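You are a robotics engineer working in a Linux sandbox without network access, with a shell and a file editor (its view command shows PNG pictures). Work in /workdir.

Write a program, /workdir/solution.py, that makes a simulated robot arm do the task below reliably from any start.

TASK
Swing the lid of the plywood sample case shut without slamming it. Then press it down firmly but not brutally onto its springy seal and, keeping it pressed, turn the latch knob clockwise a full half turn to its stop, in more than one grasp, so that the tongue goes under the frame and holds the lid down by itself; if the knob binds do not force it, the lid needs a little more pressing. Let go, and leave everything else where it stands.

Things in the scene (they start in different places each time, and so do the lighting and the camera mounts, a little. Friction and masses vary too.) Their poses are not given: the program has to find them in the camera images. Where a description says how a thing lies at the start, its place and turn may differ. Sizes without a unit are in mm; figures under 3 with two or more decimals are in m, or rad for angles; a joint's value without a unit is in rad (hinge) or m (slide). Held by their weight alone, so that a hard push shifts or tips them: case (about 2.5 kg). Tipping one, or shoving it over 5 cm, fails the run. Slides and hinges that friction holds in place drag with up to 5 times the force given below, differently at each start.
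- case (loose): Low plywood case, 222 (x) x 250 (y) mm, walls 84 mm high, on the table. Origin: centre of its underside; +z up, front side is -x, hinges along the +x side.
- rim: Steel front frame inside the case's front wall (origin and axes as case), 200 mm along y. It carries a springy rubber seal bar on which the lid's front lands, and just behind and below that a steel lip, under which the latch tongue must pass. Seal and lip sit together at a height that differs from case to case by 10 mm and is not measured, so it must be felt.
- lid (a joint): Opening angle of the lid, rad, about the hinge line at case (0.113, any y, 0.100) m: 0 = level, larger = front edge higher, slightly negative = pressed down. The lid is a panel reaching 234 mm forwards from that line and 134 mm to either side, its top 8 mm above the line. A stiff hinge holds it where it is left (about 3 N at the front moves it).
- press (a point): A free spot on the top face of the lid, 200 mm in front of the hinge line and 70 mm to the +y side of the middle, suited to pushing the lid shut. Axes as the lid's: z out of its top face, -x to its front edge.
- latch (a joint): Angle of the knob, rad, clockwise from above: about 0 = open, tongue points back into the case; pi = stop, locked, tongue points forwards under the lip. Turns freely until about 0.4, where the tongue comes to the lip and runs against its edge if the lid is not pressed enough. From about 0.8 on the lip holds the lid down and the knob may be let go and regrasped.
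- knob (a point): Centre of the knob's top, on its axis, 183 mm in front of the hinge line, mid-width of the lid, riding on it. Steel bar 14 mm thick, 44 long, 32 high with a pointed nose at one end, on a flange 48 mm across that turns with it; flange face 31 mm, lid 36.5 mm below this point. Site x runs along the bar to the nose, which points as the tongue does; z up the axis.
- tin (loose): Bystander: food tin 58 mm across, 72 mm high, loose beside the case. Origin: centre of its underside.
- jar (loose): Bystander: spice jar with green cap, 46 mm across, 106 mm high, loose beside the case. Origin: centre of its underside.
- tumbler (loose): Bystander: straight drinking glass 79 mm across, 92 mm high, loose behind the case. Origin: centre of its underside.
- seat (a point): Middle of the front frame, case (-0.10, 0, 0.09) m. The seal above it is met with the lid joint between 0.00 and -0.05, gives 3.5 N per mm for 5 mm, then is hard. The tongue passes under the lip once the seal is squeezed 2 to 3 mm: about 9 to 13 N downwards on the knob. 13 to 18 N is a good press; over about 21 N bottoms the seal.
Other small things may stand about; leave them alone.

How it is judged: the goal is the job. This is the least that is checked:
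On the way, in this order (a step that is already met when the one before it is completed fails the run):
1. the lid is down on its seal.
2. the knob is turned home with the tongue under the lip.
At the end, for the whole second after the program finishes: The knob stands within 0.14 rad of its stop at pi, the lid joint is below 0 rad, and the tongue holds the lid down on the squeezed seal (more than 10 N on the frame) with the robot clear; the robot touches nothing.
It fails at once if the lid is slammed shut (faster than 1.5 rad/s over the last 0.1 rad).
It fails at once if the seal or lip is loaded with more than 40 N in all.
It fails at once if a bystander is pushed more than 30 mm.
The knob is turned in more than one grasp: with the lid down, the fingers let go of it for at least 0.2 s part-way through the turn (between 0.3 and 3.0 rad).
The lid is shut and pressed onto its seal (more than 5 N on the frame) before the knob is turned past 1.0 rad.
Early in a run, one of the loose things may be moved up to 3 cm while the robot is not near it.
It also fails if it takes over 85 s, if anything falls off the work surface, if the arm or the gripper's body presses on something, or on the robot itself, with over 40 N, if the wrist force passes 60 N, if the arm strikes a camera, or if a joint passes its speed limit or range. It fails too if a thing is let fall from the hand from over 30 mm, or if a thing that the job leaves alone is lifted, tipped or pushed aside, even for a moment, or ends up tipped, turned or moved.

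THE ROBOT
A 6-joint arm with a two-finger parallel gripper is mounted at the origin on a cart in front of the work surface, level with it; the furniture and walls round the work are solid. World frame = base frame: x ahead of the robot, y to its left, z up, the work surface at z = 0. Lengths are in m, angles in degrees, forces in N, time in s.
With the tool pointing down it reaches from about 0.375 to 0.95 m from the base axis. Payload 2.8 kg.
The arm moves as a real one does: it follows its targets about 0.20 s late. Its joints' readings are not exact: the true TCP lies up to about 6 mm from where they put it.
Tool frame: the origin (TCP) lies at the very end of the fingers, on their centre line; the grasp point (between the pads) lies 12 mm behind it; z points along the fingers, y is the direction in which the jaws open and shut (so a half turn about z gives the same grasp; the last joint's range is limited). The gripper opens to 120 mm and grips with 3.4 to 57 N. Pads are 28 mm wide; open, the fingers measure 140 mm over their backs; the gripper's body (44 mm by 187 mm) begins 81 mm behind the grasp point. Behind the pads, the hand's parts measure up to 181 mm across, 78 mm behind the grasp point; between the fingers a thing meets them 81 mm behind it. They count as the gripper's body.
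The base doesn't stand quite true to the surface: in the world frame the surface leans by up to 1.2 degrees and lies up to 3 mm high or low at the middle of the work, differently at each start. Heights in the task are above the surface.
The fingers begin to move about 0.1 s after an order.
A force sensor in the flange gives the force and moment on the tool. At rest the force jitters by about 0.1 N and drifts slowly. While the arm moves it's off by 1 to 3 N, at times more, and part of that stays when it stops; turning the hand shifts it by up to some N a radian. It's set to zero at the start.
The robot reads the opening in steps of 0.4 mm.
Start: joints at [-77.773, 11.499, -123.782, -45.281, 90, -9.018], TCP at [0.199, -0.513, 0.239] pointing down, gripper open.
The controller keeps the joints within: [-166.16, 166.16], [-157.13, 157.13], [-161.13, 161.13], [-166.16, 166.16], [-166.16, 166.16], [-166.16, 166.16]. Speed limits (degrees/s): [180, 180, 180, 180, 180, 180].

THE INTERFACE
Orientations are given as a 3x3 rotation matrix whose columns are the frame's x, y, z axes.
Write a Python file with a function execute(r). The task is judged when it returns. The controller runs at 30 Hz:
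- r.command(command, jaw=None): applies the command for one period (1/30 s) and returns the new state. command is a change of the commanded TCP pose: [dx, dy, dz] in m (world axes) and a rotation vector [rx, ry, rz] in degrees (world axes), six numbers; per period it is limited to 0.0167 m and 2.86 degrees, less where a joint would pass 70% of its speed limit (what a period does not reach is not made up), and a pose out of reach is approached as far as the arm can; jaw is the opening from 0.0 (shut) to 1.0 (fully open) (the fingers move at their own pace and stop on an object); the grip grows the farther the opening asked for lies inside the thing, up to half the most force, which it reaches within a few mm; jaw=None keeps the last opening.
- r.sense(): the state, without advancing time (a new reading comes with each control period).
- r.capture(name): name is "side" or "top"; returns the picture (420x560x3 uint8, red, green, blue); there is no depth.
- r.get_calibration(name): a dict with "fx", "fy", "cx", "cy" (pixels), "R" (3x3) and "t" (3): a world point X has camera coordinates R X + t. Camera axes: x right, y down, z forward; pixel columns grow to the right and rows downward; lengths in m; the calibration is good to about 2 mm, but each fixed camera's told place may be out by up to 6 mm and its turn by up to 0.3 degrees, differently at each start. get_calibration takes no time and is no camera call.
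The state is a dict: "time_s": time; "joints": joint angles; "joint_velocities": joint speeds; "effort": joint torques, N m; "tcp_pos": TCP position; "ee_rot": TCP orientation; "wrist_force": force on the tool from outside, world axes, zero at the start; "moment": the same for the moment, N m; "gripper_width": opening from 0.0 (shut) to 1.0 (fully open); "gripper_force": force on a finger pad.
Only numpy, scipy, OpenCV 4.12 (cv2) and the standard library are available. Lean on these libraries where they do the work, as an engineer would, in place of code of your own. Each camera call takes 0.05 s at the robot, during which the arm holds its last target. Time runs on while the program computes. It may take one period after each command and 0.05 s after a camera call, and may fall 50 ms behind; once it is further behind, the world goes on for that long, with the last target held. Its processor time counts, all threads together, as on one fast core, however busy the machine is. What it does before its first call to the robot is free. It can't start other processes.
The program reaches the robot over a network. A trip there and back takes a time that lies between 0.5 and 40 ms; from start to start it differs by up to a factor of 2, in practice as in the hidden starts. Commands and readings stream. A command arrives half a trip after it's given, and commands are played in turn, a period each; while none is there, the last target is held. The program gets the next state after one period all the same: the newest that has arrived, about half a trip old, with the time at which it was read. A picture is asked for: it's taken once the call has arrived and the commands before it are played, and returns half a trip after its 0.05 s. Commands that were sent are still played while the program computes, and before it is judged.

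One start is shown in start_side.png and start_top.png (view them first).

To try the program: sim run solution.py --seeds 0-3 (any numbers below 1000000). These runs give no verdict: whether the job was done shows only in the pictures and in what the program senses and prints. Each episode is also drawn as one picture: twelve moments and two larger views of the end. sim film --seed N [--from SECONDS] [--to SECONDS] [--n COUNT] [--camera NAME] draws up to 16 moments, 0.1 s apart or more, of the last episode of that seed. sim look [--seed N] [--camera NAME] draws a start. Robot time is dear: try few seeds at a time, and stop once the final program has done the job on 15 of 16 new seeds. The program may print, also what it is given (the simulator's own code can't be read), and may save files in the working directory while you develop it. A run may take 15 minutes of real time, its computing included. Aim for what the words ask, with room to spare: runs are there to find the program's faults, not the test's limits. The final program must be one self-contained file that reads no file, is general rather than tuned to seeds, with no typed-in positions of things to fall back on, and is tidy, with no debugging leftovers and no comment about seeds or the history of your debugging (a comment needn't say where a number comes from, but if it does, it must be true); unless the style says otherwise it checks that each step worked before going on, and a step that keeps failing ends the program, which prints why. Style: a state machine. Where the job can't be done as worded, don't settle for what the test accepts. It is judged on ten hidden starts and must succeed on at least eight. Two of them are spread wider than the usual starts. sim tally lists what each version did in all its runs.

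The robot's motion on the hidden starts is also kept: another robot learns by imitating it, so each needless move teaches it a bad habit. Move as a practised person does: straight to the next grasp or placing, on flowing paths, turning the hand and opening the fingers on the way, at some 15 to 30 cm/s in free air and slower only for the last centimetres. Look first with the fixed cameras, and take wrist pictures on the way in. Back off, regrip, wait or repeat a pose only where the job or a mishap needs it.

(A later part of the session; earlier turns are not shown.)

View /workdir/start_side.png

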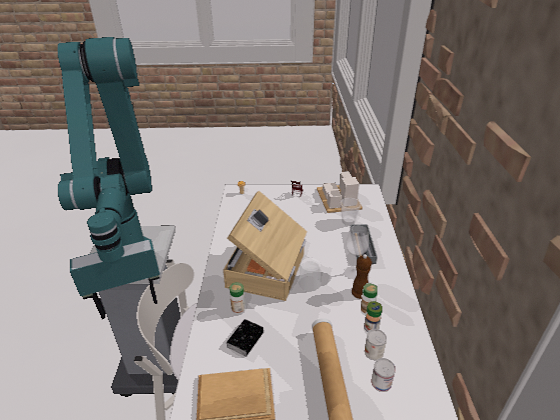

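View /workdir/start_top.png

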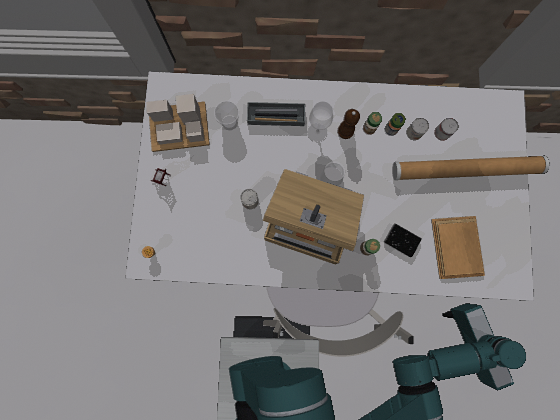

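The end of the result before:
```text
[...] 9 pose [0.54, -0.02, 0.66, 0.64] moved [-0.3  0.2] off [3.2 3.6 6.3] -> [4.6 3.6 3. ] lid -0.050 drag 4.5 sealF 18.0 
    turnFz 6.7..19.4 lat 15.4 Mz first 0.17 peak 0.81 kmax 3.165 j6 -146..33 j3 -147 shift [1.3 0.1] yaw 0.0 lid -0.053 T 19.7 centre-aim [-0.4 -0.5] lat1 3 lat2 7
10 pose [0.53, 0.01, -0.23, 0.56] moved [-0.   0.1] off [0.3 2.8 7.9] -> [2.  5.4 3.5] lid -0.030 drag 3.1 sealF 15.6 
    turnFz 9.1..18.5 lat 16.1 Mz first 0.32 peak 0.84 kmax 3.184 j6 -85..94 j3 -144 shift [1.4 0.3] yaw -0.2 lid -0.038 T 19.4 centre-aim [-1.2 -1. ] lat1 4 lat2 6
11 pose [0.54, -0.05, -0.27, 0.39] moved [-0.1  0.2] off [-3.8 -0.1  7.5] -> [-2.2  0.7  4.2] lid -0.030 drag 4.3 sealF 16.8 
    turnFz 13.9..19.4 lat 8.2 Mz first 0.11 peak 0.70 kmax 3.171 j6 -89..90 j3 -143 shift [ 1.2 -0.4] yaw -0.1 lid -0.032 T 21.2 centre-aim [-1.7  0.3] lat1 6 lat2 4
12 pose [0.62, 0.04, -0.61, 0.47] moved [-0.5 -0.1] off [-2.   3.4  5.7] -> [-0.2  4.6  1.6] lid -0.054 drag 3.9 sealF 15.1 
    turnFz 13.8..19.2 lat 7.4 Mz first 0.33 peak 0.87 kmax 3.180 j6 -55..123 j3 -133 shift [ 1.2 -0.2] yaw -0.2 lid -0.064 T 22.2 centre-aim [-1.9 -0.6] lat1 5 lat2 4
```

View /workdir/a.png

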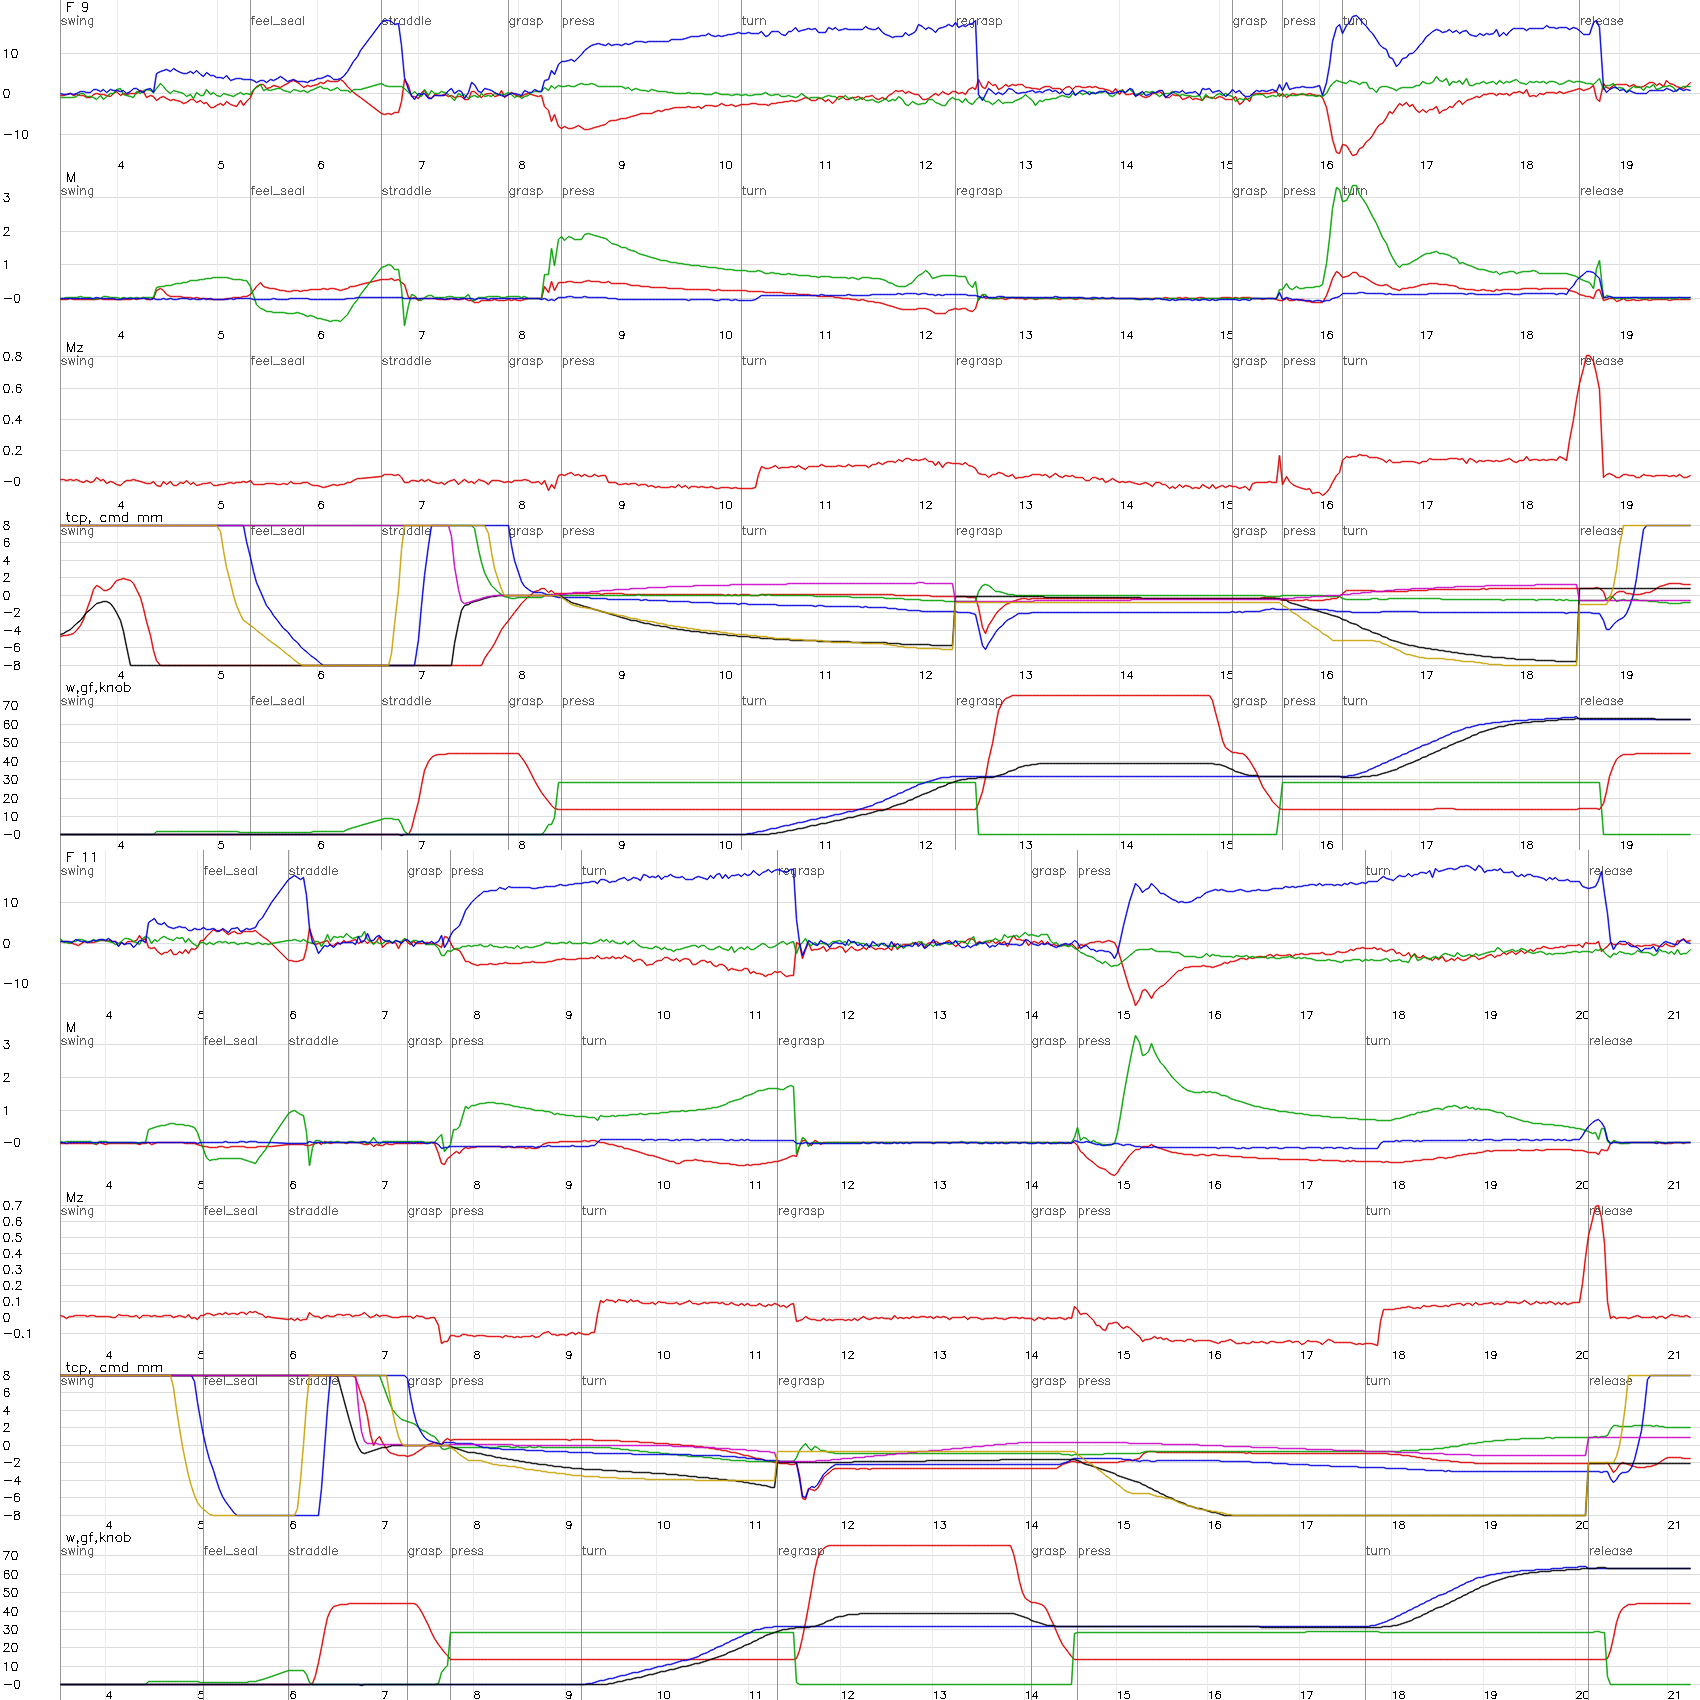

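```bash
cd /workdir; python rep.py 7 5 >/dev/null; python - <<'E'
import pickle,numpy as np
np.set_printoptions(precision=2,suppress=True,linewidth=170)
L,I,EV,cal=pickle.load(open('logs/r_580278.pkl','rb'))
for l in L[::4]:
    if l['tag'] in('grasp','press','turn','release'): print('%.2f'%l['time_s'],l['tag'],l['wrist_force']-l['zero'][:3],1e3*(l['c']-l['tcp_pos']),l['effort'][:4],l['joints'][1:4])
E
```

View /workdir/a.png

```text
7.76 grasp [-0.25  0.28 -0.29] [ 0.3  -1.07 -3.5 ] [-10.13 -15.46   2.35  -6.97] [  26.14 -132.92  -69.41]
7.89 grasp [-0.38 -0.2   1.  ] [-0.23 -0.78 -0.91] [-10.28 -12.38   1.83  -6.88] [  26.65 -132.94  -70.03]
8.03 grasp [-4.64 -6.21  6.25] [-0.22  1.86 -0.29] [-7.68 -8.89  3.44 -6.84] [  26.75 -133.01  -70.22]
8.16 press [-1.56 -7.15  3.73] [-1.26  2.53 -0.79] [-6.74 -9.55  2.74 -6.6 ] [  26.79 -132.98  -70.34]
8.29 press [-2.59 -7.95  4.  ] [-1.84  2.25 -1.86] [-7.27 -8.31  1.43 -6.47] [  26.8  -132.98  -70.35]
8.43 press [-4.66 -6.75  8.3 ] [-2.19  2.01 -2.16] [-7.62 -7.27  1.66 -6.28] [  26.86 -133.04  -70.56]
8.56 press [-4.51 -6.66 10.25] [-2.52  1.83 -2.25] [-7.89 -7.1   1.24 -6.01] [  26.93 -133.1   -70.78]
8.69 press [-4.86 -6.22 10.78] [-2.8   1.63 -2.47] [-8.16 -6.46  0.89 -5.84] [  26.98 -133.15  -70.92]
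8.82 press [-4.23 -5.37 10.86] [-3.05  1.47 -2.6 ] [-8.35 -6.25  0.59 -5.64] [  27.01 -133.2   -71.07]
8.96 press [-3.87 -4.71 11.43] [-3.31  1.33 -2.87] [-8.55 -5.93  0.28 -5.49] [  27.04 -133.24  -71.18]
9.09 press [-3.91 -3.89 11.64] [-3.52  1.22 -3.04] [-8.7  -5.72  0.02 -5.34] [  27.07 -133.27  -71.29]
9.22 press [-3.66 -3.59 12.15] [-3.72  1.13 -3.22] [-8.83 -5.51 -0.24 -5.21] [  27.1  -133.31  -71.39]
9.36 press [-3.89 -3.7  12.24] [-3.91  1.04 -3.4 ] [-8.95 -5.28 -0.45 -5.1 ] [  27.12 -133.34  -71.48]
9.49 press [-3.53 -3.21 13.26] [-4.02  0.99 -3.47] [-9.05 -5.1  -0.64 -4.99] [  27.15 -133.36  -71.57]
9.62 press [-4.02 -2.77 13.39] [-4.12  0.87 -3.53] [-9.13 -4.93 -0.76 -4.9 ] [  27.16 -133.39  -71.63]
9.76 turn [-4.02 -2.8  13.72] [-4.18  0.85 -3.59] [-9.2  -4.81 -0.9  -4.85] [  27.18 -133.41  -71.69]
9.89 turn [-3.03 -2.58 13.79] [-4.2   0.78 -3.59] [-9.38 -4.79 -0.93 -4.82] [  27.19 -133.43  -71.73]
10.03 turn [-3.25 -2.85 14.23] [-4.19  0.92 -3.57] [-9.58 -4.67 -0.93 -4.82] [  27.21 -133.45  -71.76]
10.16 turn [-3.76 -4.4  14.04] [-4.16  1.07 -3.53] [-9.75 -4.55 -0.82 -4.83] [  27.21 -133.47  -71.79]
10.29 turn [-4.1  -4.32 15.5 ] [-4.15  1.24 -3.54] [-10.03  -4.41  -0.69  -4.87] [  27.22 -133.49  -71.81]
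10.43 turn [-4.24 -5.3  15.85] [-4.07  1.35 -3.45] [-10.44  -4.32  -0.55  -4.89] [  27.22 -133.52  -71.83]
10.56 turn [-5.26 -5.61 16.98] [-4.    1.44 -3.31] [-8.46 -4.6  -0.35 -4.92] [  27.22 -133.55  -71.85]
10.69 turn [-6.1  -5.52 17.44] [-3.97  1.51 -3.22] [-8.47 -5.25 -0.21 -4.94] [  27.21 -133.59  -71.87]
10.82 turn [-5.67 -5.3  17.62] [-3.91  1.54 -3.1 ] [-8.45 -6.04 -0.12 -4.94] [  27.21 -133.62  -71.88]
10.96 turn [-6.31 -5.73 16.9 ] [-3.85  1.57 -2.97] [-8.44 -6.96 -0.02 -4.94] [  27.21 -133.66  -71.91]
11.09 turn [-6.66 -6.6  18.07] [-3.8   1.57 -2.85] [-8.47 -7.98  0.1  -4.93] [  27.2  -133.71  -71.93]
11.22 turn [-8.81 -6.66 19.7 ] [-3.63  1.56 -2.64] [-8.52 -9.1   0.38 -4.95] [  27.2  -133.76  -71.95]
11.36 turn [-9.23 -6.83 21.11] [-3.43  1.51 -2.4 ] [ -8.64 -10.37   0.75  -5.01] [  27.2  -133.83  -71.98]
11.49 turn [-10.15  -6.68  22.41] [-3.2   1.37 -2.11] [ -8.86 -11.87   1.09  -5.03] [  27.19 -133.91  -72.  ]
11.62 turn [-13.79  -6.92  27.89] [-3.15  1.15 -2.03] [ -9.29 -13.62   1.53  -4.88] [  27.17 -134.    -72.07]
11.76 turn [-16.32  -7.06  30.99] [-3.33  0.85 -1.95] [ -9.75 -15.74   1.53  -4.69] [  27.16 -134.08  -72.15]
14.69 grasp [-2.32 -1.61 -0.07] [-0.25  3.18  0.87] [  7.37 -39.09  17.23  -0.91] [  27.01 -133.61  -71.07]
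14.82 grasp [-0.07 -0.6   0.5 ] [-0.29  3.19  0.86] [ 10.97 -39.37  17.46  -0.89] [  27.01 -133.6   -71.05]
14.96 grasp [ 0.48 -0.79 -0.6 ] [-0.37  2.12  0.77] [  9.6  -40.2   17.23  -0.9 ] [  27.01 -133.55  -70.99]
15.09 press [-6.92 -1.17  6.09] [0.1  0.91 0.72] [  8.71 -40.73  18.27  -1.1 ] [  27.   -133.55  -70.9 ]
15.22 press [-4.58 -2.66  3.97] [-0.37  0.79 -0.34] [ 10.35 -37.69  17.92  -1.59] [  27.   -133.57  -70.93]
15.36 press [-4.46 -2.57  3.59] [-0.81  0.67 -1.07] [ 10.03 -29.19  15.23  -3.51] [  27.   -133.56  -70.92]
15.49 press [-4.54 -2.65  4.  ] [-1.33  0.54 -1.93] [  9.5  -21.9   12.45  -5.59] [  27.   -133.56  -70.92]
15.62 press [-4.1  -3.19  3.81] [-1.82  0.4  -2.77] [  8.92 -13.79   9.44  -7.68] [  27.   -133.56  -70.92]
15.76 press [-6.49 -2.96  2.03] [-2.38  0.24 -3.68] [ 8.33 -9.49  6.41 -7.97] [  27.02 -133.6   -71.04]
15.89 press [-13.71  -2.75  11.1 ] [-3.09  0.04 -4.22] [ 7.68 -7.74  5.03 -7.99] [  27.08 -133.64  -71.24]
16.02 turn [-14.1   -2.9   14.72] [-3.69 -0.07 -4.14] [ 7.08 -6.71  4.9  -7.38] [  27.15 -133.74  -71.53]
16.16 turn [-12.05  -2.59  13.02] [-4.28 -0.2  -4.2 ] [ 6.58 -7.01  4.09 -7.19] [  27.17 -133.8   -71.69]
16.29 turn [-8.76 -2.34  9.49] [-4.9  -0.36 -4.64] [ 6.05 -8.4   3.13 -7.02] [  27.18 -133.85  -71.8 ]
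16.43 turn [-4.51 -2.56  7.09] [-5.34 -0.53 -5.2 ] [ 5.43 -6.69  2.32 -6.91] [  27.19 -133.91  -71.94]
16.56 turn [-4.81 -1.8   9.48] [-5.69 -0.7  -5.82] [ 4.83 -7.94  1.81 -6.61] [  27.22 -133.99  -72.12]
16.69 turn [-6.21 -0.76 12.36] [-5.89 -0.88 -5.98] [ 4.29 -6.28  1.64 -6.27] [  27.26 -134.08  -72.35]
16.82 turn [-5.75 -0.5  13.27] [-6.1  -1.07 -5.94] [ 3.95 -6.05  1.36 -6.09] [  27.3  -134.14  -72.51]
16.96 turn [-5.49 -0.42 13.58] [-6.4  -1.24 -6.14] [ 3.67 -5.81  1.   -6.01] [  27.31 -134.18  -72.6 ]
17.09 turn [-3.54  0.13 12.76] [-6.67 -1.43 -6.35] [ 3.47 -5.88  0.59 -5.87] [  27.32 -134.22  -72.7 ]
17.23 turn [-2.94  0.84 12.89] [-6.91 -1.61 -6.52] [ 3.36 -5.81  0.18 -5.75] [  27.34 -134.26  -72.79]
17.36 turn [-1.75  0.95 12.38] [-7.12 -1.78 -6.7 ] [ 3.31 -5.77 -0.15 -5.59] [  27.36 -134.29  -72.89]
17.49 turn [-0.87  0.45 10.63] [-7.38 -1.93 -7.  ] [ 3.32 -5.68 -0.51 -5.47] [  27.37 -134.32  -72.97]
17.62 turn [ 0.06  0.85 12.63] [-7.64 -2.02 -7.3 ] [ 3.29 -5.41 -0.82 -5.33] [  27.39 -134.35  -73.07]
17.76 turn [-0.57  1.73 12.29] [-7.78 -2.07 -7.33] [ 3.32 -5.38 -1.   -5.17] [  27.43 -134.38  -73.17]
17.89 turn [ 0.05  1.83 12.69] [-7.98 -2.11 -7.55] [ 3.38 -5.04 -1.21 -5.09] [  27.45 -134.4   -73.25]
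18.02 turn [-0.19  1.14 14.24] [-8.05 -2.12 -7.54] [ 3.41 -4.95 -1.38 -4.98] [  27.48 -134.42  -73.33]
18.16 turn [-0.47  1.4  13.43] [-8.18 -2.13 -7.6 ] [ 3.51 -4.85 -1.51 -4.9 ] [  27.5  -134.44  -73.39]
18.29 turn [ 0.27  1.31 13.26] [-8.3  -2.15 -7.74] [ 3.6  -4.65 -1.65 -4.87] [  27.51 -134.45  -73.43]
18.43 release [ 0.3   0.62 13.95] [-0.03  0.03  0.98] [ 3.68 -4.68 -1.8  -4.74] [  27.53 -134.46  -73.49]
18.56 release [ 0.68  1.73 14.85] [-0.02  0.04  1.1 ] [ 10.28 -43.42  16.59   2.25] [  27.52 -134.42  -73.37]
18.69 release [ 1.36  0.72 -0.75] [1.13 0.29 2.56] [ 10.13 -46.47  16.6   -1.4 ] [  27.34 -133.95  -71.77]
18.82 release [2.54 1.54 0.19] [ 0.12 -0.18  8.03] [  9.88 -47.06  16.6   -0.77] [  27.18 -133.72  -71.33]
18.96 release [ 1.86  0.69 -1.1 ] [ 0.66 -0.33 22.82] [  9.91 -55.38  18.14  -0.72] [  26.63 -133.65  -70.54]
19.09 release [ 3.01  1.15 -1.44] [ 0.51 -0.47 33.95] [  9.9  -56.24  19.    -0.49] [  24.68 -133.43  -68.37]
19.23 release [ 2.52  1.22 -0.02] [-0.22 -0.58 31.6 ] [  9.67 -46.61  19.32  -0.49] [  21.47 -132.95  -64.82]
19.36 release [1.97 1.85 0.06] [-0.65 -0.64 23.45] [  9.59 -40.88  19.79  -0.59] [  18.34 -132.32  -61.19]
19.49 release [ 1.28  1.06 -1.  ] [-0.55 -0.66 13.93] [  9.59 -38.32  20.26  -0.72] [  15.97 -131.75  -58.29]
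```

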